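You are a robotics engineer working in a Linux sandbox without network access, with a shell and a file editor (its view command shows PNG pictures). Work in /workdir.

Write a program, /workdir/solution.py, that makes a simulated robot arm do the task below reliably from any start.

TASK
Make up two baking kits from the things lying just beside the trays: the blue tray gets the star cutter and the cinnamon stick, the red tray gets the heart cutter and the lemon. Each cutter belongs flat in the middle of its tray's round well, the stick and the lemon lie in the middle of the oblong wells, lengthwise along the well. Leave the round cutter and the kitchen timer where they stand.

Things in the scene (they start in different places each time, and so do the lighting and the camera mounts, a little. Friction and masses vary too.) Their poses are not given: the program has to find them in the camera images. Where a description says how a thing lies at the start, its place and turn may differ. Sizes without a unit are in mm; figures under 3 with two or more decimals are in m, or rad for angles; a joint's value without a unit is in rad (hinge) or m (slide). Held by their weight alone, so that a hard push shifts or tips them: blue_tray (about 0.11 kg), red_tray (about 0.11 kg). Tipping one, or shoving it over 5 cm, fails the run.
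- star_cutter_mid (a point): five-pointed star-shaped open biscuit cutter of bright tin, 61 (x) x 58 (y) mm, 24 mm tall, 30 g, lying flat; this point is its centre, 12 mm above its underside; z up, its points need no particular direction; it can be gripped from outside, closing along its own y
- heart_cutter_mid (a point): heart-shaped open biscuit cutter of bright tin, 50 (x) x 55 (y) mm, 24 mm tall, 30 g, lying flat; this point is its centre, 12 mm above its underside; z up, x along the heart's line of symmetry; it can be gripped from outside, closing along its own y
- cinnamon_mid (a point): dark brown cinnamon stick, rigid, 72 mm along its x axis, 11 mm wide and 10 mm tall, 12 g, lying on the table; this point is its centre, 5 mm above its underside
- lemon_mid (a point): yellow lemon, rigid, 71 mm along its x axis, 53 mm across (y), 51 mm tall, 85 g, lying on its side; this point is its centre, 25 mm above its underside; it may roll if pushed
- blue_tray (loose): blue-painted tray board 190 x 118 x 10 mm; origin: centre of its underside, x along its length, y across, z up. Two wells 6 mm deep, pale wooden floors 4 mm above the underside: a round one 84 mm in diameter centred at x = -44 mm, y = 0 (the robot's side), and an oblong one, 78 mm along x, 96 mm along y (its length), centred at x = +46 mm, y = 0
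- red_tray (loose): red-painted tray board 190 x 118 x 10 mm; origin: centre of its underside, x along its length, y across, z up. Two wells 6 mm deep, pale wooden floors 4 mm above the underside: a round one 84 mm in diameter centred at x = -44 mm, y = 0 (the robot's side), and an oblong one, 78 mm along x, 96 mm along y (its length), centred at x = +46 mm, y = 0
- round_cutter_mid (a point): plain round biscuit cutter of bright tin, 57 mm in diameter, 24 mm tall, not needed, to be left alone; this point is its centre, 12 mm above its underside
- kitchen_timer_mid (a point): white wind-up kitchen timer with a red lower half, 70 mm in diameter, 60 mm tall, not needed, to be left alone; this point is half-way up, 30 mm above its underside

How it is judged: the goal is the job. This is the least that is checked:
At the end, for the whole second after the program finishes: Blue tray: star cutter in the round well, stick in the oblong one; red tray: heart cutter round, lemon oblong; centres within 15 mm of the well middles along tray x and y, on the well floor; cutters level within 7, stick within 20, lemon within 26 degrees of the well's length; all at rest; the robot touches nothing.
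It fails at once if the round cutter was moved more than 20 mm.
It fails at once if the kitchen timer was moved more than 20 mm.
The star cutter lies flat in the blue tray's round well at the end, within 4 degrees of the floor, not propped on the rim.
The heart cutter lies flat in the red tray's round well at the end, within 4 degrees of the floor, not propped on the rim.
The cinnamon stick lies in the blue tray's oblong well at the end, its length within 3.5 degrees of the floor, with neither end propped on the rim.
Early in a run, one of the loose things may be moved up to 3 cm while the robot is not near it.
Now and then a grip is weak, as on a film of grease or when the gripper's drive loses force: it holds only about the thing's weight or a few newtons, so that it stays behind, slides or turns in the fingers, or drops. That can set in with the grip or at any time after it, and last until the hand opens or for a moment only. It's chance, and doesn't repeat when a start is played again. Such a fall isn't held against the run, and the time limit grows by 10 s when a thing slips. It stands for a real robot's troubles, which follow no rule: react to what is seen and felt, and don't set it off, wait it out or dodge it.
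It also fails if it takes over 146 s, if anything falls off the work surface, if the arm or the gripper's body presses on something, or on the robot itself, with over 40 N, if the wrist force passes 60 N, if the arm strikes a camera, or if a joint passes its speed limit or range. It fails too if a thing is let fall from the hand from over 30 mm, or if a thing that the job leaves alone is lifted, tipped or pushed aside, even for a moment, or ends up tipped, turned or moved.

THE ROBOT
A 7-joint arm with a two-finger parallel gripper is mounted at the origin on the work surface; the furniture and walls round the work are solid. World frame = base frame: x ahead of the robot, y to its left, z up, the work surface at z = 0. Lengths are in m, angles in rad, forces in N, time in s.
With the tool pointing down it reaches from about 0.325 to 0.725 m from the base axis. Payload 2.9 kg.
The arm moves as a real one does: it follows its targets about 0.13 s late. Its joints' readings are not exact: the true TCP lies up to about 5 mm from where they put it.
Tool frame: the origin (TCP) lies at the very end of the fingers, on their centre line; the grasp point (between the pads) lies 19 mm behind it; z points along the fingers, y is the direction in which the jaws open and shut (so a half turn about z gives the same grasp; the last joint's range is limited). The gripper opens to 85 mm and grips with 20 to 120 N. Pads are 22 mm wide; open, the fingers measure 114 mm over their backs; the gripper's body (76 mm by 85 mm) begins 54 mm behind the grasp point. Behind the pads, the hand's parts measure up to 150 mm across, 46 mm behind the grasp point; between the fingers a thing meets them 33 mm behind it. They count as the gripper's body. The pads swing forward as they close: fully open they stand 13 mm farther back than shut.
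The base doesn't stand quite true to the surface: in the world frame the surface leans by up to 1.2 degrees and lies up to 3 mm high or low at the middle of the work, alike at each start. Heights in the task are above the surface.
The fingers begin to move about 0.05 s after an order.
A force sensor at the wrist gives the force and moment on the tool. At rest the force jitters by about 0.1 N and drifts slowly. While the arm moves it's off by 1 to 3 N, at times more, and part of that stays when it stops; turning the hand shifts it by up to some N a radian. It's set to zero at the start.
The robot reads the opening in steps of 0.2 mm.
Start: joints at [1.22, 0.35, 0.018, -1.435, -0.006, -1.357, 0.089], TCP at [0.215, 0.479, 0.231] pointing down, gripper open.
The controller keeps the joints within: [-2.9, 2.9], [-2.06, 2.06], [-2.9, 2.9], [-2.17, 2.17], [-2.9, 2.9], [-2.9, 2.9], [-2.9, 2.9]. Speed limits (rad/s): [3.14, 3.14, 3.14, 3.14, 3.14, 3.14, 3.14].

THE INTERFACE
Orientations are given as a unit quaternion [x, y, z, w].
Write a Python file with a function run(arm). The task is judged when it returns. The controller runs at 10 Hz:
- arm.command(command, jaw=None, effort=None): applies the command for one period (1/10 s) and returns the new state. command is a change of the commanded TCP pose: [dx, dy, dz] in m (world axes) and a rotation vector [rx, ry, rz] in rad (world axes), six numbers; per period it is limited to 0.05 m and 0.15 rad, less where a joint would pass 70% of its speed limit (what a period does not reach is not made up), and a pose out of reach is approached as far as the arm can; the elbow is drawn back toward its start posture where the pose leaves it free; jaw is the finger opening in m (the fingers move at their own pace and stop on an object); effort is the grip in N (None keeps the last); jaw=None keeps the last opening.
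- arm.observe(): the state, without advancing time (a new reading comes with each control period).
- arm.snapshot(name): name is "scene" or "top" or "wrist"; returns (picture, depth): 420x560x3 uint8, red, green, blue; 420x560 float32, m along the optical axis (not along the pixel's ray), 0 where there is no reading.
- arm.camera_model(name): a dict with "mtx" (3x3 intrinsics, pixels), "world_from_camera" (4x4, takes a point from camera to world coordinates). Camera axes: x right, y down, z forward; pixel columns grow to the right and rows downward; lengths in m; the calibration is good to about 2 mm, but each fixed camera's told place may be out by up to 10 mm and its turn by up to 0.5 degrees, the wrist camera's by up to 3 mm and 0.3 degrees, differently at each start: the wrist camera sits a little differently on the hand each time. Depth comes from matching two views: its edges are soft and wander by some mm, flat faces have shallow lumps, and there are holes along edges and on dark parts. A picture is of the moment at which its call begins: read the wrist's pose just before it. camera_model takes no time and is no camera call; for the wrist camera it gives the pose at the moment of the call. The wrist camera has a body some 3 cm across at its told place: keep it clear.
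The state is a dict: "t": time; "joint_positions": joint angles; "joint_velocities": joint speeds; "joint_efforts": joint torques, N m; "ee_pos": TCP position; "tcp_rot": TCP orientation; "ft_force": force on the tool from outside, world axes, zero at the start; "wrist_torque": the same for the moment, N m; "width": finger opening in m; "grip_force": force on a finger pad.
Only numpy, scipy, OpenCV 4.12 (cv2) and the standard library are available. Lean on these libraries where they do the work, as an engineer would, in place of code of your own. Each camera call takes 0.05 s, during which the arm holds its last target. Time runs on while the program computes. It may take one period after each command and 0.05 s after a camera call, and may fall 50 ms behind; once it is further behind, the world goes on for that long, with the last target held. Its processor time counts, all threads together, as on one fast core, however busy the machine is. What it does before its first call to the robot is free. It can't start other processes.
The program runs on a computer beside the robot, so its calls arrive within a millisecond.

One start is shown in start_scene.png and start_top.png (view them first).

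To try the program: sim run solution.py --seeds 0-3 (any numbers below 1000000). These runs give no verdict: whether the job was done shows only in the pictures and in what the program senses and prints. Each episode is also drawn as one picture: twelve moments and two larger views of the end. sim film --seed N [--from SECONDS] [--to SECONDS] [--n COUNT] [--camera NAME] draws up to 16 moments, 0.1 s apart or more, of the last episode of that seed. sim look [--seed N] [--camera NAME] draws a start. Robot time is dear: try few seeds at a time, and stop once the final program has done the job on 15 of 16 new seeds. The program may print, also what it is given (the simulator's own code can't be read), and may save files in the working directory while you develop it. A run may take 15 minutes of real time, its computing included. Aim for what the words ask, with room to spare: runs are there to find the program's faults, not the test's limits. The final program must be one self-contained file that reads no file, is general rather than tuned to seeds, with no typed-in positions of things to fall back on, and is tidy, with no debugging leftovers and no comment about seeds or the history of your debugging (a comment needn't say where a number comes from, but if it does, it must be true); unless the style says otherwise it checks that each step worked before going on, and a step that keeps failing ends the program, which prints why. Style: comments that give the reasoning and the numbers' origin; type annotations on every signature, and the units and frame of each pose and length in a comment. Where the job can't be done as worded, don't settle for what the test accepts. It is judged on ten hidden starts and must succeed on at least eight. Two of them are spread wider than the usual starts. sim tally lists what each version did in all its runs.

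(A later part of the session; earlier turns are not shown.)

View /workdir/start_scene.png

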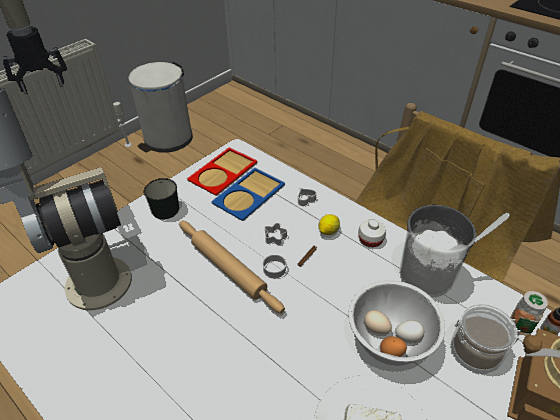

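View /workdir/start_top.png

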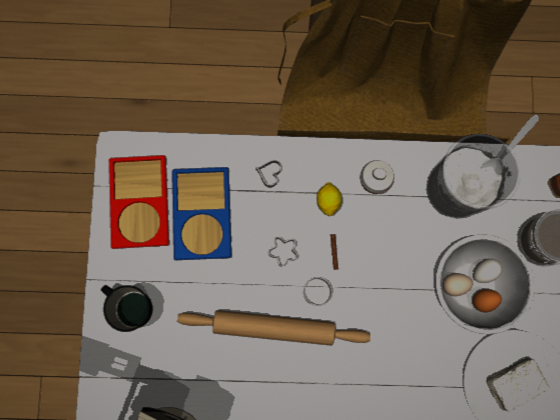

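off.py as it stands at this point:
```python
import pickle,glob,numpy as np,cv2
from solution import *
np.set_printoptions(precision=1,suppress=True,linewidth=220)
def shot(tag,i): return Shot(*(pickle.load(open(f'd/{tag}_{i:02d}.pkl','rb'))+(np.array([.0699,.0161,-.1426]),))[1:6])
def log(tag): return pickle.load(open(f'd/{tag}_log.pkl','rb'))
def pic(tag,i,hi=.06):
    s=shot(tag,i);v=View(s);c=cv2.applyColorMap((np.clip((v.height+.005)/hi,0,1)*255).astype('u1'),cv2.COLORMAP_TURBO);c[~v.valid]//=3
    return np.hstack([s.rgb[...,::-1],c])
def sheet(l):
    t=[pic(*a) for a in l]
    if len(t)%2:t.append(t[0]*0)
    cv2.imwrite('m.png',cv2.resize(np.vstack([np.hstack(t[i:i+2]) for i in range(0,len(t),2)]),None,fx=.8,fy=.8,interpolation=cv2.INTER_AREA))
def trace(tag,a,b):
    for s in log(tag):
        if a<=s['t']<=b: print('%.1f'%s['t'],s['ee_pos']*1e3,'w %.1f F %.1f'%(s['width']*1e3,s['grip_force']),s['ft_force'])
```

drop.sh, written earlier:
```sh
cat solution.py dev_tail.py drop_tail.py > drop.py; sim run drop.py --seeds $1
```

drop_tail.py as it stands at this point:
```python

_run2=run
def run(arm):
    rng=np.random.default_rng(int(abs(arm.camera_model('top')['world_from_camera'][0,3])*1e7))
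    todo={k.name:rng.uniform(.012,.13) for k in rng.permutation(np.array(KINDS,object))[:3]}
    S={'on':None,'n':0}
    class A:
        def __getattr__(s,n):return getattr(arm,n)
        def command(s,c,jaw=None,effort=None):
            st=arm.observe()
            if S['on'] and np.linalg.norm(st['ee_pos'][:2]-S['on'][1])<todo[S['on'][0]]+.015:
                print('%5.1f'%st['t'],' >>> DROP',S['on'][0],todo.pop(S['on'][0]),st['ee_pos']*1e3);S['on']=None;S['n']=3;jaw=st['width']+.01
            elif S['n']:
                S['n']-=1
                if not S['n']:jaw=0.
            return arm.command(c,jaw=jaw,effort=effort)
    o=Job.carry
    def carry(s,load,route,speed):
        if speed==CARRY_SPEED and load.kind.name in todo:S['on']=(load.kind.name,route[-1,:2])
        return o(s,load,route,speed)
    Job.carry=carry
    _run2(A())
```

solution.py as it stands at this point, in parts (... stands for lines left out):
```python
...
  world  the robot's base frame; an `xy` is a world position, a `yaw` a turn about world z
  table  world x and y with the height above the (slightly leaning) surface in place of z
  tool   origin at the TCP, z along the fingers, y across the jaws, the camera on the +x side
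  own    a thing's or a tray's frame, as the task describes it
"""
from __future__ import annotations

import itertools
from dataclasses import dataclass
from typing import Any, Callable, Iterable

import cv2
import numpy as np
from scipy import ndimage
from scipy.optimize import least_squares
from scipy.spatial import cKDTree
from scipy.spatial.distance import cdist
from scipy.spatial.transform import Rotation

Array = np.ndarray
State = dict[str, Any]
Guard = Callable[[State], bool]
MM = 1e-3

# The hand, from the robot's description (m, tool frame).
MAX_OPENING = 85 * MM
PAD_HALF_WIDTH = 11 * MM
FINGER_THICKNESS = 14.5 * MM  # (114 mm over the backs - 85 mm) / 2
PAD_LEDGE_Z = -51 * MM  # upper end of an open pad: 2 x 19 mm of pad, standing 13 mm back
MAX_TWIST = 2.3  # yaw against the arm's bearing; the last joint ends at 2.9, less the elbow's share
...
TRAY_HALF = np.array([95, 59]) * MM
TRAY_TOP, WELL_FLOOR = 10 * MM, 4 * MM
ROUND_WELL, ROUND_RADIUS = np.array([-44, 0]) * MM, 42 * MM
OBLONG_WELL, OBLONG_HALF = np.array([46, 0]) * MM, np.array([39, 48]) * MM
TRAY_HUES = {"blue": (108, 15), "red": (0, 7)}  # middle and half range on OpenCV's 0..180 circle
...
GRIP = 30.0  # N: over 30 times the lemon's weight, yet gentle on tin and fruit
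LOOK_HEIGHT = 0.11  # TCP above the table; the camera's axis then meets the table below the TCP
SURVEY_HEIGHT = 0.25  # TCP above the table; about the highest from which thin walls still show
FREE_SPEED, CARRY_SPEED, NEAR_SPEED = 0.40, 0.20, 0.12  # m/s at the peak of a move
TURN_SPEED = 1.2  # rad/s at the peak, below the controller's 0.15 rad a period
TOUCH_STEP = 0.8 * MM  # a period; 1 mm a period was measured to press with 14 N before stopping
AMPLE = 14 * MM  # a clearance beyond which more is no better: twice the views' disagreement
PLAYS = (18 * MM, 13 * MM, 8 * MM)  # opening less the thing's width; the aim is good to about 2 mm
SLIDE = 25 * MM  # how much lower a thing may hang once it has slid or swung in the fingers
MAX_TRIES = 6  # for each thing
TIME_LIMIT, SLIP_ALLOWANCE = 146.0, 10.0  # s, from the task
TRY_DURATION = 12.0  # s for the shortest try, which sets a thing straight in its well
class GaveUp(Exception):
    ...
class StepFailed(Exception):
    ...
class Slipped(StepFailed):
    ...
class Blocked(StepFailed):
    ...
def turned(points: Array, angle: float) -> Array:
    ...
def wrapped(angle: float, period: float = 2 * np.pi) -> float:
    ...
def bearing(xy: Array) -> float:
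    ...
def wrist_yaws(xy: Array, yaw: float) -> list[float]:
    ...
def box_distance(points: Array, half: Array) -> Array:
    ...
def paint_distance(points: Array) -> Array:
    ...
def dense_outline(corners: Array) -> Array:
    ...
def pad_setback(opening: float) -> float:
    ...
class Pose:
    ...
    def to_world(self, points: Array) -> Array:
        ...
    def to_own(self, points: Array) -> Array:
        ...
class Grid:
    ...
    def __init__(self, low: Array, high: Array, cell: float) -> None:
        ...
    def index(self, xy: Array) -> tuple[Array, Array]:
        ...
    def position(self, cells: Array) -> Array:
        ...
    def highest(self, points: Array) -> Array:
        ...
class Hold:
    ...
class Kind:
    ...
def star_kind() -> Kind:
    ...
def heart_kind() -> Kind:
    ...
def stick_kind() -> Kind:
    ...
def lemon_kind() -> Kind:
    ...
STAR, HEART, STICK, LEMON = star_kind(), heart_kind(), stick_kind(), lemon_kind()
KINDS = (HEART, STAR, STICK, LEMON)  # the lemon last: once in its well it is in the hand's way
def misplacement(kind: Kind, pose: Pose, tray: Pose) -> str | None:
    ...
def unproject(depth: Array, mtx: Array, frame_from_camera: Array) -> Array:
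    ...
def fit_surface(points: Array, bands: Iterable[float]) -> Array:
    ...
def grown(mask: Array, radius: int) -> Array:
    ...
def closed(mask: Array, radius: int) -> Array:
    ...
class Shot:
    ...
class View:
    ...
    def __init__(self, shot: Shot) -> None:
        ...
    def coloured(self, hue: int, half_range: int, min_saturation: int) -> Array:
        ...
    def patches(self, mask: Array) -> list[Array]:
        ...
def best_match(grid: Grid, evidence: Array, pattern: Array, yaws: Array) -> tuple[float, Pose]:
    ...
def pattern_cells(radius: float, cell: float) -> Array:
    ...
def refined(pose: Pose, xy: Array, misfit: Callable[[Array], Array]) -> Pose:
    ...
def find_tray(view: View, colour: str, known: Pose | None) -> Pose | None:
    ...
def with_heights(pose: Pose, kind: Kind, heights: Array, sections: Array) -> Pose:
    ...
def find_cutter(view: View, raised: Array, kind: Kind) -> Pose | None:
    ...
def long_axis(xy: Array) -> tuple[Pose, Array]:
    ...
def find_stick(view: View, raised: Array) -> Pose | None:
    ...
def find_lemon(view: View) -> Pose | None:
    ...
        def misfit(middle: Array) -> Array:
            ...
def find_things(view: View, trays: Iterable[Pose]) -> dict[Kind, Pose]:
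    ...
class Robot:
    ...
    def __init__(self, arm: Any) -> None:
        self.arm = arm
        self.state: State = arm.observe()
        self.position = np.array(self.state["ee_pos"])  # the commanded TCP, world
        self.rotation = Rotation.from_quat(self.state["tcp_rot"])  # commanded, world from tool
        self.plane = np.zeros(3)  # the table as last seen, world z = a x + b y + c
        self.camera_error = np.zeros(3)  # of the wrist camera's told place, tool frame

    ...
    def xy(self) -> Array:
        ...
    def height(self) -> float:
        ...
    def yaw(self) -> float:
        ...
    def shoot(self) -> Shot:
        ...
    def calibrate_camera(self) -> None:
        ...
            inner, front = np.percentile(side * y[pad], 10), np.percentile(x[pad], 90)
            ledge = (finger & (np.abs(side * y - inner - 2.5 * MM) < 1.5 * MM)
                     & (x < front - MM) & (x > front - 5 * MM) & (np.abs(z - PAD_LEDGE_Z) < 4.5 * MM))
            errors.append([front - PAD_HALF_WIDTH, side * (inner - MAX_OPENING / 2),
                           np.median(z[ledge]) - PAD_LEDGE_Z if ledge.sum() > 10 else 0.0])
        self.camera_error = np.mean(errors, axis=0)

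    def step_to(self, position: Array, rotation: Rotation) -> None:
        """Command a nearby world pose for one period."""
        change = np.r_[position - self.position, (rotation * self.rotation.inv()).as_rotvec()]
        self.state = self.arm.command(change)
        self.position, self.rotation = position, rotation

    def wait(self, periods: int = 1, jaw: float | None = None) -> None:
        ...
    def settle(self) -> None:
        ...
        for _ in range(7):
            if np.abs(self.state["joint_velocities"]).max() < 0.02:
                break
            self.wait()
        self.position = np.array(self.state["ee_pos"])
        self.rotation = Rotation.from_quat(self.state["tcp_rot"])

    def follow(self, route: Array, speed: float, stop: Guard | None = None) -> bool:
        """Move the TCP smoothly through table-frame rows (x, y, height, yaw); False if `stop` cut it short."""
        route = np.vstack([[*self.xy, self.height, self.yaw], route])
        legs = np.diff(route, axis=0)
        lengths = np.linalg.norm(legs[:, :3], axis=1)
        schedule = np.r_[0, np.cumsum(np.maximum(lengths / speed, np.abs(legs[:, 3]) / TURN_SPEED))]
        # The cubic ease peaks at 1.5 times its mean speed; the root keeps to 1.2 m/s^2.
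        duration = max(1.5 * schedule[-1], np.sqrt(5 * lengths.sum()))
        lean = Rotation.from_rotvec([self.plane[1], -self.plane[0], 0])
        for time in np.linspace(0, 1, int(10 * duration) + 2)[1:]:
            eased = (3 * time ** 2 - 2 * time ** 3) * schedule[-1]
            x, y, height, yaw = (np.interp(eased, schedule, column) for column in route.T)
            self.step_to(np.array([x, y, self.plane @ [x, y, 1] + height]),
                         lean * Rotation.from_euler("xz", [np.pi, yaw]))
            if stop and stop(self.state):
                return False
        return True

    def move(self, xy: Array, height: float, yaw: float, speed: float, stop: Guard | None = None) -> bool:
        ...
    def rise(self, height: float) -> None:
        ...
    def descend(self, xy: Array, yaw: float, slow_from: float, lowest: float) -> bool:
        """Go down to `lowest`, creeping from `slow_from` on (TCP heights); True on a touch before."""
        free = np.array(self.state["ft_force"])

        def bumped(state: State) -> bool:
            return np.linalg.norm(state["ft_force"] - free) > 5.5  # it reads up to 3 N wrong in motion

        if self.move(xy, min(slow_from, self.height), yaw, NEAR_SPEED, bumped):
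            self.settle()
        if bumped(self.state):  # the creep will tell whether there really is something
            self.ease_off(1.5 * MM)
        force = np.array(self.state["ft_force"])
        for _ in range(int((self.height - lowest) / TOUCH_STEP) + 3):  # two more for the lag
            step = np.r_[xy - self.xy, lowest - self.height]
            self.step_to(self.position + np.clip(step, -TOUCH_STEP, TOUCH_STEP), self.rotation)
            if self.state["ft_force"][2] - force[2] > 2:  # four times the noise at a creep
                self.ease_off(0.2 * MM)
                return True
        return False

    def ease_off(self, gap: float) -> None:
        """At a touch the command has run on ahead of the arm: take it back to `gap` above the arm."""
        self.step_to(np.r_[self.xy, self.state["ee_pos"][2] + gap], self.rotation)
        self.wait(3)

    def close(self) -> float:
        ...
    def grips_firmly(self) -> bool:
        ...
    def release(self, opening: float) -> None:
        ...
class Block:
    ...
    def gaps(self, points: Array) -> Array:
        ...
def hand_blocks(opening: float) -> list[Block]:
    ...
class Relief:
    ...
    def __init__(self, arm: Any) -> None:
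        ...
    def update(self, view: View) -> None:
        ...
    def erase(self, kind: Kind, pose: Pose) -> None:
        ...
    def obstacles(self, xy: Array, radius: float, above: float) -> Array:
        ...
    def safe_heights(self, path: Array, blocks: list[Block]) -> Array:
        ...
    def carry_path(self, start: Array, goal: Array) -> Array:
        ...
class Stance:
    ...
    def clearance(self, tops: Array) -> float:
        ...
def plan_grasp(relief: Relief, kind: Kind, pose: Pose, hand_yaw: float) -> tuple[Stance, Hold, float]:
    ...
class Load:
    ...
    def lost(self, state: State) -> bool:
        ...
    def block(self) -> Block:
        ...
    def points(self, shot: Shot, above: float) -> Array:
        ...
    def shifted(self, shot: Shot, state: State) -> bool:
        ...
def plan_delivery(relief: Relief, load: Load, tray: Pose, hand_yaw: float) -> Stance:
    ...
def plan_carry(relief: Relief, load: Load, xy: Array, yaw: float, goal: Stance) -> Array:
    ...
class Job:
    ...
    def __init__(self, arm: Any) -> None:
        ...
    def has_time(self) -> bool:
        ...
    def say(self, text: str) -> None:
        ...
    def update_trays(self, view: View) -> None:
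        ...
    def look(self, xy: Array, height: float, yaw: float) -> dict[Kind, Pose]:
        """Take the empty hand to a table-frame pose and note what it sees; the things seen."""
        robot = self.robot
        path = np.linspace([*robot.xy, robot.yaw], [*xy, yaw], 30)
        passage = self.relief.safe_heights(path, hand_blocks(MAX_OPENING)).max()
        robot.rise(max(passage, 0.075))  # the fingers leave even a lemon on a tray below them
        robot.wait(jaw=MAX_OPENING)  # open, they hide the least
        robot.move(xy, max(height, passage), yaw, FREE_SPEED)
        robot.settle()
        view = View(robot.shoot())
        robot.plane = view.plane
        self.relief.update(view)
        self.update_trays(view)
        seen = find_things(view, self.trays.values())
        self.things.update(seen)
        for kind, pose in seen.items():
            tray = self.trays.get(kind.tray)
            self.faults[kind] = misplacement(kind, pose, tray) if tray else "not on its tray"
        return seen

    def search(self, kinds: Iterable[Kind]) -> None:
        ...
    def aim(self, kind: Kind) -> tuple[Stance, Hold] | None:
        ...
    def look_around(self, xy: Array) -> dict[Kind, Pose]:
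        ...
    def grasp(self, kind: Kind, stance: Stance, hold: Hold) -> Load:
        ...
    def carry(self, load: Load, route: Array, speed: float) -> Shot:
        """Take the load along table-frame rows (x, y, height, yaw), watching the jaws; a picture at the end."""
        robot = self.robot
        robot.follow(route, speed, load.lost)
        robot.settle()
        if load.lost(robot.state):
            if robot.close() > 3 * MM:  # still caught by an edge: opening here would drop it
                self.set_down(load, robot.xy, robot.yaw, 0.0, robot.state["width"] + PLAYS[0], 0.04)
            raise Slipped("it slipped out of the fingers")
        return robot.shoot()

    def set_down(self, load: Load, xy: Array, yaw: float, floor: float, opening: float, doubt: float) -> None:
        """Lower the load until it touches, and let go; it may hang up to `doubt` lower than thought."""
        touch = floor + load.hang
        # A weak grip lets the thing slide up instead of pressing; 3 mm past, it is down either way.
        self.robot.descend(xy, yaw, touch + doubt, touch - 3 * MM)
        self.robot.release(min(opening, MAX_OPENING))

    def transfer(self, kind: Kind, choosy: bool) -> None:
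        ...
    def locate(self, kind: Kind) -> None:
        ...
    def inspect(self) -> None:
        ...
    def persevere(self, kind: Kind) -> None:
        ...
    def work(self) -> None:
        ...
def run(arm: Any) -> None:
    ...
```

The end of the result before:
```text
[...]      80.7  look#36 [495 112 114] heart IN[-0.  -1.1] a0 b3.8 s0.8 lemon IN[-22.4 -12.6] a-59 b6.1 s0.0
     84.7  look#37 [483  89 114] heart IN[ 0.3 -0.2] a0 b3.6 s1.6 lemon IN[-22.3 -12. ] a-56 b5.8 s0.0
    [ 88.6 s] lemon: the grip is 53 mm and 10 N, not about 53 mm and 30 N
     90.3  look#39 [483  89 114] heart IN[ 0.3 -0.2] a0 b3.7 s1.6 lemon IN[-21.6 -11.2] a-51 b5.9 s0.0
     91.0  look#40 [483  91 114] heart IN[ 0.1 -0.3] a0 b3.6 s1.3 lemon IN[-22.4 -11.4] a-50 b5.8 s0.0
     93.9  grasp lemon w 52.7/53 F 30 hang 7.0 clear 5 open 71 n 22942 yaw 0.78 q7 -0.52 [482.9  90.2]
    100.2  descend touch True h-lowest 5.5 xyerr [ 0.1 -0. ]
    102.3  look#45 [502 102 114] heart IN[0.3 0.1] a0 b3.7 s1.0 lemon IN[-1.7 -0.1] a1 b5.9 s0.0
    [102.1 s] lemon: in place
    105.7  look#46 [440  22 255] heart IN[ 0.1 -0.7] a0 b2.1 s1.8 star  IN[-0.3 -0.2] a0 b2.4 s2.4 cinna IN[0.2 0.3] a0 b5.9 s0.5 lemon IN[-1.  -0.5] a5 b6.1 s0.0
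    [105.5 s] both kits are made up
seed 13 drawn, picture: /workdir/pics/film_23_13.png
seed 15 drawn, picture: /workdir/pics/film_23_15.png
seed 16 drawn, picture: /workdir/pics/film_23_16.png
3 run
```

```bash
cd /workdir; python3 -c "
from off import *
trace('366207',73.4,78.3)"; sim film --seed 16 --from 73.4 --to 78.4 --n 9 --camera wrist
```

```text
73.4 [507.7  15.6  50.1] w 50.1 F 31.3 [-0.5  0.3 -1.7]
73.5 [506.6  32.   49.2] w 50.1 F 31.3 [-1.1  0.4 -0.4]
73.6 [505.7  47.3  49. ] w 50.1 F 31.3 [-0.2  0.1 -1.5]
73.7 [504.8  61.2  49. ] w 55.9 F 0.0 [-0.5  0.3 -0.2]
73.8 [503.2  72.8  48.4] w 60.1 F 0.0 [-1.2  1.5 -0.1]
73.9 [501.5  82.3  47.6] w 60.1 F 0.0 [-0.7  1.4  0.1]
74.0 [500.   89.8  46.9] w 54.2 F 0.0 [-0.6  1.3  0.2]
74.1 [498.9  96.   46.7] w 46.7 F 29.4 [0.1 0.1 6.3]
74.2 [499.1  97.2  46.6] w 46.7 F 30.5 [-2.6 -1.4 10.2]
74.5 [500.   97.4  46.3] w 46.7 F 33.5 [-6.6 -0.5 23.1]
74.6 [500.3  97.5  46.2] w 46.7 F 34.4 [-7.1 -0.7 26.8]
74.7 [500.7  97.6  46.2] w 46.7 F 34.3 [-6.5 -0.7 26. ]
74.8 [501.1  97.7  46.3] w 46.7 F 34.0 [-5.4 -0.6 24.9]
74.9 [501.5  97.9  46.3] w 46.7 F 33.3 [-4.6 -0.6 22.3]
75.0 [501.7  98.   46.3] w 46.7 F 32.9 [-4.7 -0.5 20.3]
75.1 [502.   98.1  46.3] w 46.7 F 32.8 [-5.6 -0.5 20.2]
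75.2 [502.2  98.2  46.4] w 46.7 F 32.6 [-4.3 -0.7 19.4]
75.5 [502.2  98.2  46.3] w 46.7 F 33.4 [-4.6 -0.8 22.6]
75.6 [502.4  97.9  46.1] w 46.7 F 35.7 [-8.1  0.1 31.8]
75.7 [502.8  98.5  46. ] w 46.7 F 36.5 [-7.9 -1.6 35.3]
76.0 [503.9  98.9  45.8] w 46.7 F 38.6 [-9.9 -1.3 43.9]
76.1 [504.   98.9  45.8] w 46.7 F 38.7 [-10.3  -1.2  44.8]
76.2 [503.9  98.9  45.8] w 46.7 F 38.7 [-10.   -1.2  44.4]
76.3 [503.9  98.9  45.8] w 46.7 F 38.7 [-9.8 -1.  44.5]
76.4 [503.9  98.9  45.8] w 46.7 F 38.8 [-9.9 -1.5 44.9]
76.5 [503.9  98.9  45.8] w 46.7 F 38.8 [-10.3  -1.2  44.8]
76.6 [503.9  98.9  45.8] w 46.7 F 38.8 [-10.2  -1.2  44.8]
76.7 [504.   98.9  45.8] w 46.7 F 38.8 [-10.1  -1.3  44.9]
76.8 [504.   99.   45.8] w 46.7 F 39.0 [-10.6  -1.9  46.1]
76.9 [504.   98.9  45.7] w 46.7 F 39.6 [-12.3  -2.6  48.7]
77.2 [504.3  99.9  45.8] w 46.7 F 38.7 [-8.2 -4.7 45. ]
77.3 [504.3  99.9  45.8] w 46.7 F 38.8 [-7.5 -4.9 45.4]
77.4 [504.2 100.   45.8] w 46.7 F 39.5 [-7.3 -5.5 48.2]
77.5 [504.2 100.1  45.8] w 46.7 F 39.2 [-6.6 -6.  47.2]
77.8 [504.1 100.3  45.9] w 46.7 F 37.9 [-4.8 -6.3 41.6]
77.9 [503.7 103.4  42.2] w 52.4 F 0.0 [ 4.1 -0.4 -2.8]
78.0 [498.2 116.9  40. ] w 59.6 F 0.0 [-1.3  4.9 -0.5]
78.1 [497.1 113.5  38.4] w 66.7 F 0.0 [-0.8  0.1 -0.1]
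78.2 [497.3 110.   37. ] w 68.1 F 0.0 [-0.7  1.1 -0.4]
picture: /workdir/pics/part_1_16.png
```

```bash
cd /workdir; cat ed.py - > p4.py <<'E'
rep('import itertools\n','import itertools\nfrom collections import deque\n')
rep('Guard = Callable[[State], bool]','Guard = Callable[[], bool]')
rep('''        self.camera_error = np.zeros(3)  # of''','''        self.free_force = np.zeros(3)  # what the wrist last read with the hand free, world
        self.strains = deque([0.0], maxlen=8)  # the size of the force beyond that, over the last 0.8 s
        self.camera_error = np.zeros(3)  # of''')
span('''    def step_to(''','''    def follow(''','''    def step_to(self, position: Array, rotation: Rotation, jaw: float | None = None) -> None:
        """Command a nearby world pose for one period."""
        change = np.r_[position - self.position, (rotation * self.rotation.inv()).as_rotvec()]
        self.state = self.arm.command(change, jaw=jaw, effort=GRIP)
        self.position, self.rotation = position, rotation
        self.strains.append(np.linalg.norm(self.state["ft_force"] - self.free_force))

    def wait(self, periods: int = 1, jaw: float | None = None) -> None:
        for _ in range(periods):
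            self.step_to(self.position, self.rotation, jaw)

    def bumped(self) -> bool:
        """Whether the force has just grown by well over the 3 N by which it reads wrong in motion."""
        return self.strains[-1] - min(self.strains) > 5.5

    def settle(self, stop: Guard | None = None) -> bool:
        """Let the arm come to rest and take its reading as the commanded pose; False if `stop` cut in.

        Commands are only changes, so whatever the controller clipped would otherwise add up. This
        must not be done while pressing on something, since the pressure would then be kept.
        """
        for period in range(10):
            self.wait()
            if stop and stop():
                return False
            if period >= 2 and np.abs(self.state["joint_velocities"]).max() < 0.02:  # twice the arm's lag
                break
        self.position = np.array(self.state["ee_pos"])
        self.rotation = Rotation.from_quat(self.state["tcp_rot"])
        return True

''')
rep('if stop and stop(self.state):','if stop and stop():')
span('''        free = np.array(self.state["ft_force"])''','''        force = np.array''','''        if not (self.move(xy, min(slow_from, self.height), yaw, NEAR_SPEED, self.bumped)
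                and self.settle(self.bumped)):
            self.ease_off(1.5 * MM)  # the creep will tell whether there really is something
''')
rep('''np.r_[self.xy, self.state["ee_pos"][2] + gap]''','''self.state["ee_pos"] + np.array([0, 0, gap])''')
span('''        robot.follow(route, speed, load.lost)''','''    def set_down''','''
        def trouble() -> bool:
            return robot.bumped() or load.lost(robot.state)

        if robot.follow(route, speed, trouble) and robot.settle(trouble):
            return robot.shoot()
        robot.ease_off(MM)
        if robot.close() < 3 * MM:
            raise Slipped("it slipped out of the fingers")
        # It has slid down and drags, or is caught by an edge; opening up here might drop it.
        self.set_down(load, robot.xy, robot.yaw, 0.0, load.width + PLAYS[1], SLIDE)
        raise StepFailed("it had to be put down on the way")

''')
rep('''watching the jaws; a picture at the end."""''','''by feel; a picture at the end."""''')
rep('''        view = View(robot.shoot())
        robot.plane''','''        robot.free_force = np.array(robot.state["ft_force"])
        view = View(robot.shoot())
        robot.plane''')
open('solution.py','w').write(s)
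E
python3 p4.py; sed -i 's/for k in rng.permutation(np.array(KINDS,object))\[:3\]}/for k in rng.permutation(np.array(KINDS,object))[:3]};todo.setdefault("lemon",rng.uniform(.05,.25))/' drop_tail.py; bash drop.sh 16 > o16; tail -n 32 o16; head -2 o16;  grep -q Traceback o16 || bash drop.sh 17-18 | grep -vE "shifted False|touch False"
```

```text
     70.7  shifted False F 30 w 9.5 z 30
     71.6  >>> DROP cinnamon stick 0.03993272412484314 [ 481.2 -103.6   33.8]
    [ 72.9 s] cinnamon stick: it slipped out of the fingers
     74.9  look#32 [478 -51 115] star  IN[ 1.3 -0.6] a0 b3.8 s0.6 cinna IN[ 19.1 -18.9] a14 b9.7 s5.2
     76.1  look#33 [487 -74 113] cinna IN[ 19.3 -19.4] a15 b9.6 s5.0
     78.4  descend touch False h-lowest 0.0 xyerr [-0.2 -0.1]
     79.0  grasp cinnamon stick w 8.8/11 F 31 hang 2.4 clear 47 open 29 n 2160 yaw -1.35 q7 1.26 [488.4 -74.8]
     79.6  shifted False F 31 w 8.8 z 29
     81.1  shifted False F 31 w 8.8 z 30
     82.6  descend touch True h-lowest 7.9 xyerr [ 0.1 -0.3]
     84.7  look#38 [469 -54 113] star  IN[ 1.2 -0.5] a0 b3.9 s0.6 cinna IN[-0.4 -0.5] a-0 b6.1 s0.4
    [ 84.5 s] cinnamon stick: in place
     87.9  look#39 [ 556 -246  113] lemon(557 -244 b1)
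     90.3  descend touch False h-lowest 0.0 xyerr [-1.2  0.9]
     90.8  grasp lemon w 50.1/53 F 31 hang 12.0 clear 15 open 61 n 22723 yaw -0.07 q7 -0.23 [ 557.4 -243.9]
     91.6  shifted False F 31 w 50.1 z 39
     93.9  >>> DROP lemon 0.050210399415136636 [506.3  46.9  49.6]
     96.8  descend touch True h-lowest 38.2 xyerr [ 0.9 -0.2]
    [ 97.2 s] lemon: it had to be put down on the way
     98.7  look#42 [501  95 113] heart IN[ 0.6 -0.2] a0 b3.8 s0.9 lemon IN[-19.9 -21. ] a-26 b6.5 s0.0
    102.8  look#43 [480  81 114] heart IN[0.8 0.4] a0 b3.6 s1.7 lemon IN[-20.1 -20.7] a-29 b6.4 s0.0
    105.8  descend touch False h-lowest -0.0 xyerr [0.3 0.1]
    106.4  grasp lemon w 55.3/56 F 31 hang 6.4 clear 4 open 74 n 22638 yaw 0.72 q7 -0.46 [480.4  80.7]
    107.2  shifted False F 32 w 55.3 z 53
    110.2  shifted False F 32 w 55.3 z 38
    111.7  descend touch True h-lowest 6.4 xyerr [-0.9 -0.7]
    113.8  look#48 [496 102 113] heart IN[1.4 0.8] a0 b3.5 s1.7 lemon IN[-2.  -2.5] a-3 b5.9 s0.0
    [113.6 s] lemon: in place
    116.7  look#49 [438  22 255] heart IN[0.4 0.4] a0 b2.2 s1.4 star  IN[1.1 0.1] a0 b2.3 s2.1 cinna IN[0.3 0.9] a-0 b6.4 s0.6 lemon IN[-0.9 -2.3] a7 b6.0 s0.0
    [116.5 s] both kits are made up
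seed 16 drawn, picture: /workdir/pics/film_24_16.png
1 run
seed 16: ran (118.12 s, 2.97 s of it while the program computed)
  peaks (forces smoothed over 0.04 s; joint_speed as a share of its limit): {'wrist_N': 23.95, 'joint_speed': 0.62}
seed 17: ran (135.93 s, 3.38 s of it while the program computed)
  peaks (forces smoothed over 0.04 s; joint_speed as a share of its limit): {'wrist_N': 12.62, 'joint_speed': 0.49}
  printed:
    tag 954159
    cam [ 2.5 -1.2 -1.7]
      3.5  look#1 [411  -1 254] lemon(484 -206 b0)
      5.6  look#2 [509 -28 255] lemon(484 -206 b0)
      8.2  look#3 [ 444 -379  255] heart(390 -321 b0) star (492 -349 b0) cinna(483 -440 b0) lemon(483 -207 b0)
      9.7  look#4 [ 387 -314  116] heart(390 -321 b0)
     12.7  grasp heart cutter w 47.9/48 F 32 hang 5.9 clear 38 open 66 n 4917 yaw -0.02 q7 -0.59 [ 388.3 -314.6]
     14.7  descend touch True h-lowest 3.2 xyerr [-0.  0.]
    [ 15.1 s] heart cutter: it had to be put down on the way
     16.7  look#6 [ 389 -314  115] heart(391 -322 b0)
     17.3  look#7 [ 390 -315  115] heart(391 -322 b0)
    [ 20.6 s] heart cutter: the grip is 47 mm and 3 N, not about 48 mm and 30 N
     22.2  look#9 [ 389 -314  114] heart(390 -321 b0)
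     23.0  look#10 [ 388 -315  115] heart(390 -321 b0)
     25.9  grasp heart cutter w 47.9/48 F 31 hang 5.9 clear 40 open 66 n 4895 yaw -0.11 q7 -0.49 [ 388.6 -314.5]
     27.9  descend touch True h-lowest 3.2 xyerr [-0. -0.]
    [ 28.3 s] heart cutter: it had to be put down on the way
     29.9  look#12 [ 387 -314  115] heart(390 -321 b0)
     30.5  look#13 [ 388 -314  115] heart(390 -321 b0)
     33.5  grasp heart cutter w 47.9/48 F 31 hang 5.9 clear 40 open 66 n 4971 yaw -0.12 q7 -0.48 [ 388.9 -314.3]
     36.3  >>> DROP heart cutter 0.032924379180057445 [444.9 -70.   42.5]
    [ 37.7 s] heart cutter: it slipped out of the fingers
     40.0  look#16 [425 -31 114] heart IN[ 7.6 -4.9] a0 b3.9 s0.8
     42.6  look#17 [429 -43 114] heart IN[ 7.8 -4.6] a0 b3.7 s0.8
     45.5  grasp heart cutter w 53.9/55 F 32 hang 7.6 clear 76 open 73 n 5777 yaw -0.21 q7 0.18 [432.1 -43.8]
     49.3  descend touch True h-lowest 3.3 xyerr [-0.1  0. ]
     51.4  look#22 [423 -38 114] heart IN[-0.3  0. ] a0 b3.8 s0.7
    [ 51.2 s] heart cutter: in place
     53.9  look#23 [ 492 -346  113] star (492 -348 b0) cinna(484 -439 b0)
     57.2  grasp star cutter w 55.6/59 F 31 hang 3.8 clear 16 open 77 n 7012 yaw -0.34 q7 -0.18 [ 492.7 -345.6]
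    [ 59.5 s] star cutter: it had to be put down on the way
     61.2  look#25 [ 492 -345  114] star (492 -349 b0) cinna(484 -439 b0)
     61.9  look#26 [ 492 -346  115] star (492 -349 b0) cinna(484 -439 b0)
     64.9  grasp star cutter w 55.6/59 F 31 hang 3.8 clear 16 open 77 n 6842 yaw -0.34 q7 -0.16 [ 493.1 -345.8]
     66.8  descend touch True h-lowest 3.4 xyerr [-0.2  0.1]
    [ 67.2 s] star cutter: it had to be put down on the way
     68.8  look#28 [ 493 -346  114] star (493 -349 b0) cinna(484 -439 b0)
     69.5  look#29 [ 494 -346  115] star (493 -349 b0) cinna(484 -439 b0)
     72.6  grasp star cutter w 55.6/59 F 31 hang 3.8 clear 16 open 77 n 6955 yaw -0.34 q7 -0.16 [ 494.  -346.2]
     74.8  descend touch True h-lowest 3.3 xyerr [ 0. -0.]
    [ 75.2 s] star cutter: it had to be put down on the way
     76.7  look#31 [ 493 -346  114] star (493 -349 b0) cinna(484 -440 b0)
     77.4  look#32 [ 494 -346  115] star (493 -349 b0) cinna(484 -439 b0)
     80.4  grasp star cutter w 55.6/59 F 31 hang 3.8 clear 16 open 77 n 6844 yaw -0.34 q7 -0.16 [ 494.2 -346.3]
     82.5  descend touch True h-lowest 3.4 xyerr [-0.  0.]
    [ 82.9 s] star cutter: it had to be put down on the way
     84.5  look#34 [ 494 -346  114] star (493 -349 b0) cinna(484 -439 b0)
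     85.1  look#35 [ 494 -346  114] star (493 -349 b0) cinna(484 -439 b0)
     88.2  grasp star cutter w 55.6/59 F 31 hang 3.8 clear 16 open 77 n 6867 yaw -0.34 q7 -0.16 [ 494.4 -346.5]
     90.3  descend touch True h-lowest 3.4 xyerr [-0. -0.]
    [ 90.7 s] star cutter: it had to be put down on the way
     92.3  look#37 [ 494 -346  114] star (494 -350 b0) cinna(484 -439 b0)
     92.9  look#38 [ 494 -347  114] star (494 -349 b0) cinna(484 -439 b0)
     95.9  grasp star cutter w 55.7/59 F 31 hang 3.8 clear 16 open 77 n 6956 yaw -0.34 q7 -0.17 [ 494.5 -346.6]
     98.0  descend touch True h-lowest 3.4 xyerr [-0. -0.]
    [ 98.4 s] star cutter: it had to be put down on the way
    100.0  look#40 [ 494 -346  114] star (494 -350 b0) cinna(484 -439 b0)
    101.9  look#41 [ 468 -421  113] star (494 -350 b0) cinna(483 -440 b0)
    [101.8 s] cinnamon stick: there is no room for the fingers round it
    104.5  look#42 [ 483 -207  114] star (494 -349 b0) lemon(484 -206 b0)
    107.9  grasp lemon w 50.2/53 F 31 hang 7.0 clear 41 open 71 n 22562 yaw 0.15 q7 -0.45 [ 484.1 -206.5]
    109.7  >>> DROP lemon 0.03842763373242236 [508.1 -83.9  36. ]
    [111.1 s] lemon: it slipped out of the fingers
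    113.4  look#45 [510 -35 114] heart IN[-0.1  1. ] a0 b3.6 s1.5 lemon IN[  6.9 -31.2] a-1 b7.5 s0.0
    114.9  look#46 [511 -75 113] heart IN[0.  0.6] a0 b3.8 s1.2 lemon IN[  7.2 -31.4] a-1 b7.7 s0.0
    117.8  grasp lemon w 50.2/53 F 30 hang 7.0 clear 25 open 71 n 23457 yaw 1.51 q7 -1.57 [511.5 -76. ]
    121.6  descend touch True h-lowest 6.2 xyerr [-0.6 -1.3]
    123.6  look#51 [502 -44 114] heart IN[-0.1  0.8] a0 b3.6 s1.1 lemon IN[-0.4 -4.9] a3 b4.5 s0.0
    [123.5 s] lemon: in place
    126.9  look#52 [492  31 254] heart IN[-0.2  0.6] a0 b1.8 s2.1 lemon IN[-0. -5.] a5 b4.6 s0.0
    129.9  look#53 [ 467 -421  115] star (494 -350 b0) cinna(483 -439 b1)
    [129.8 s] cinnamon stick: there is no room for the fingers round it
    131.3  look#54 [ 467 -421  114] star (494 -350 b0) cinna(483 -440 b1)
    [131.2 s] cinnamon stick: there is no room for the fingers round it
    132.6  look#55 [ 467 -421  114] star (494 -350 b0) cinna(483 -440 b1)
    [132.5 s] cinnamon stick: there is no room for the fingers round it
    133.8  look#56 [ 467 -421  114] star (494 -350 b0) cinna(483 -439 b1)
    [133.7 s] cinnamon stick: there is no room for the fingers round it
    134.5  look#57 [ 466 -421  114] star (493 -350 b0) cinna(483 -440 b1)
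    [134.4 s] cinnamon stick: there is no room for the fingers round it
    [134.4 s] stopped: 6 tries have failed
    [134.4 s] not done: the star cutter is 455 mm from the middle of its well; the cinnamon stick is 549 mm from the middle of its well
seed 18: stopped at 156.01 s: out of time (156.01 s, 3.03 s of it while the program computed)
  peaks (forces smoothed over 0.04 s; joint_speed as a share of its limit): {'wrist_N': 17.86, 'joint_speed': 0.38}
  printed:
    tag 215308
    cam [-0.9 -0.2 -2. ]
      3.4  look#1 [414   1 246]
      5.5  look#2 [527 -46 254] lemon(414 -232 b0)
      8.0  look#3 [ 369 -325  255] star (426 -411 b0) cinna(480 -361 b0) lemon(413 -234 b0)
     10.1  look#4 [ 531 -316  254] heart(553 -418 b0) cinna(480 -360 b0) lemon(414 -234 b0)
     13.0  look#5 [ 558 -418  113] heart(552 -418 b0) cinna(480 -360 b0)
     17.2  look#6 [ 555 -426  113] heart(553 -418 b0)
     21.9  look#7 [ 559 -419  161] heart(552 -419 b0) star (426 -410 b0) cinna(480 -360 b0)
     25.4  grasp heart cutter w 48.0/48 F 31 hang 5.9 clear 13 open 66 n 4828 yaw 1.20 q7 -1.70 [ 558.7 -419.5]
     29.1  >>> DROP heart cutter 0.12846227987382816 [508.  -21.   46.9]
    [ 30.5 s] heart cutter: it slipped out of the fingers
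     32.5  look#10 [496  61 113] heart(497 14 b0)
     33.6  look#11 [502  23 113] heart(497 14 b0)
     36.5  grasp heart cutter w 47.7/48 F 31 hang 10.9 clear 15 open 66 n 4744 yaw 1.88 q7 -1.76 [502.6  17.9]
     40.5  descend touch True h-lowest 3.8 xyerr [-0.8 -0.1]
     42.6  look#16 [488 105 114] heart IN[-0.3  0. ] a0 b3.9 s0.9
    [ 42.4 s] heart cutter: in place
     45.8  look#17 [ 428 -410  114] star (426 -411 b0) cinna(480 -361 b1)
     49.1  grasp star cutter w 55.6/59 F 32 hang 3.8 clear 30 open 77 n 6686 yaw 1.31 q7 -1.99 [ 428.9 -411.5]
     51.6  descend touch True h-lowest 4.1 xyerr [ 0.4 -0.4]
    [ 52.0 s] star cutter: it had to be put down on the way
     53.6  look#19 [ 429 -411  114] star (427 -411 b0) cinna(480 -361 b1)
     54.2  look#20 [ 430 -412  114] star (427 -411 b0) cinna(480 -361 b1)
     56.2  look#21 [ 425 -408  112] star (427 -411 b0) cinna(480 -361 b1)
     58.2  look#22 [ 427 -414  114] star (427 -412 b0) cinna(479 -360 b1)
     61.6  grasp star cutter w 55.6/59 F 31 hang 3.8 clear 27 open 77 n 7023 yaw 0.05 q7 -0.74 [ 427.3 -414.5]
     63.9  descend touch True h-lowest 3.0 xyerr [-0.1 -0. ]
    [ 64.3 s] star cutter: it had to be put down on the way
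     65.9  look#24 [ 427 -415  115] star (428 -413 b0) cinna(480 -360 b1)
     66.5  look#25 [ 428 -415  115] star (428 -413 b0) cinna(480 -360 b1)
    [ 70.0 s] star cutter: the grip is 56 mm and 5 N, not about 59 mm and 30 N
     71.6  look#27 [ 427 -415  114] star (428 -414 b0) cinna(479 -360 b1)
     72.2  look#28 [ 428 -416  115] star (428 -414 b0) cinna(479 -360 b1)
     75.2  grasp star cutter w 55.6/59 F 31 hang 3.8 clear 28 open 77 n 6923 yaw 0.05 q7 -0.71 [ 428.2 -416.6]
     77.3  descend touch True h-lowest 3.4 xyerr [-0. -0.]
    [ 77.7 s] star cutter: it had to be put down on the way
     79.3  look#30 [ 427 -416  115] star (428 -414 b0) cinna(479 -360 b1)
     79.9  look#31 [ 428 -416  115] star (428 -414 b0) cinna(480 -360 b1)
     83.0  grasp star cutter w 55.6/59 F 31 hang 3.8 clear 28 open 77 n 6912 yaw 0.05 q7 -0.71 [ 428.5 -417.1]
     85.1  descend touch True h-lowest 3.4 xyerr [-0. -0.]
    [ 85.5 s] star cutter: it had to be put down on the way
     87.1  look#33 [ 428 -416  115] star (428 -415 b0) cinna(479 -360 b1)
     87.7  look#34 [ 427 -417  115] star (429 -415 b0) cinna(479 -360 b1)
     90.8  grasp star cutter w 55.6/59 F 31 hang 3.8 clear 29 open 77 n 6927 yaw 0.05 q7 -0.72 [ 428.7 -417.7]
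     92.8  descend touch True h-lowest 3.4 xyerr [-0.1  0.1]
    [ 93.2 s] star cutter: it had to be put down on the way
     94.8  look#36 [ 428 -417  115] star (428 -415 b0) cinna(479 -360 b1)
     97.2  look#37 [ 478 -360  111] star (429 -414 b0) cinna(480 -360 b0)
    100.4  grasp cinnamon stick w 9.5/11 F 31 hang 2.4 clear 14 open 29 n 1052 yaw -0.85 q7 0.29 [ 480.1 -360.1]
    103.8  >>> DROP cinnamon stick 0.05373243106518111 [ 437.7 -104.5   34.5]
    [105.1 s] cinnamon stick: it slipped out of the fingers
    106.6  look#40 [482 -81 114] cinna IN[  4.5 -17.9] a4 b9.1 s4.5
    107.8  look#41 [490 -95 114] cinna IN[  4.6 -17.9] a5 b9.0 s4.5
    110.6  grasp cinnamon stick w 9.4/11 F 30 hang 2.4 clear 61 open 29 n 1754 yaw -1.58 q7 1.45 [489.6 -97.1]
    114.2  descend touch True h-lowest 7.4 xyerr [-0.1 -0.3]
    116.2  look#46 [486 -79 113] cinna IN[ 0.3 -0.2] a-0 b6.1 s0.5
    [116.1 s] cinnamon stick: in place
    118.5  look#47 [ 414 -233  114] lemon(414 -234 b0)
    121.9  grasp lemon w 50.2/53 F 31 hang 7.0 clear 41 open 71 n 23391 yaw -2.57 q7 2.10 [ 413.9 -233.7]
    123.8  descend touch True h-lowest 4.9 xyerr [-0.1 -0. ]
    [124.2 s] lemon: it had to be put down on the way
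    125.8  look#49 [ 413 -234  116] lemon(415 -235 b0)
    126.5  look#50 [ 415 -234  117] lemon(415 -235 b0)
    129.3  grasp lemon w 50.2/53 F 30 hang 7.0 clear 41 open 71 n 24258 yaw -2.57 q7 2.13 [ 414.6 -234.6]
    131.2  descend touch True h-lowest 3.5 xyerr [ 0. -0.]
    [131.6 s] lemon: it had to be put down on the way
    133.2  look#52 [ 413 -234  115] lemon(415 -235 b0)
    133.9  look#53 [ 415 -234  116] lemon(415 -235 b0)
    136.8  grasp lemon w 48.4/53 F 31 hang 7.0 clear 40 open 71 n 25673 yaw -2.58 q7 2.13 [ 414.7 -234.9]
    140.3  >>> DROP lemon 0.03483733490951453 [542.  78.  54.]
    [141.7 s] lemon: it slipped out of the fingers
    143.6  look#56 [574 102 115] heart IN[ 0.  -0.8] a0 b3.9 s1.0 lemon IN[  2.7 -16. ] a43 b2.6 s0.0
    145.9  look#57 [573  83 112] lemon IN[  3. -16.] a41 b2.6 s0.0
    148.8  grasp lemon w 52.8/53 F 31 hang 10.0 clear 35 open 71 n 22050 yaw -0.88 q7 1.14 [575.1  84.1]
    154.7  descend touch True h-lowest 2.1 xyerr [-0.3 -0.1]
seed 17 drawn, picture: /workdir/pics/film_26_17.png
seed 18 drawn, picture: /workdir/pics/film_26_18.png
2 run
```

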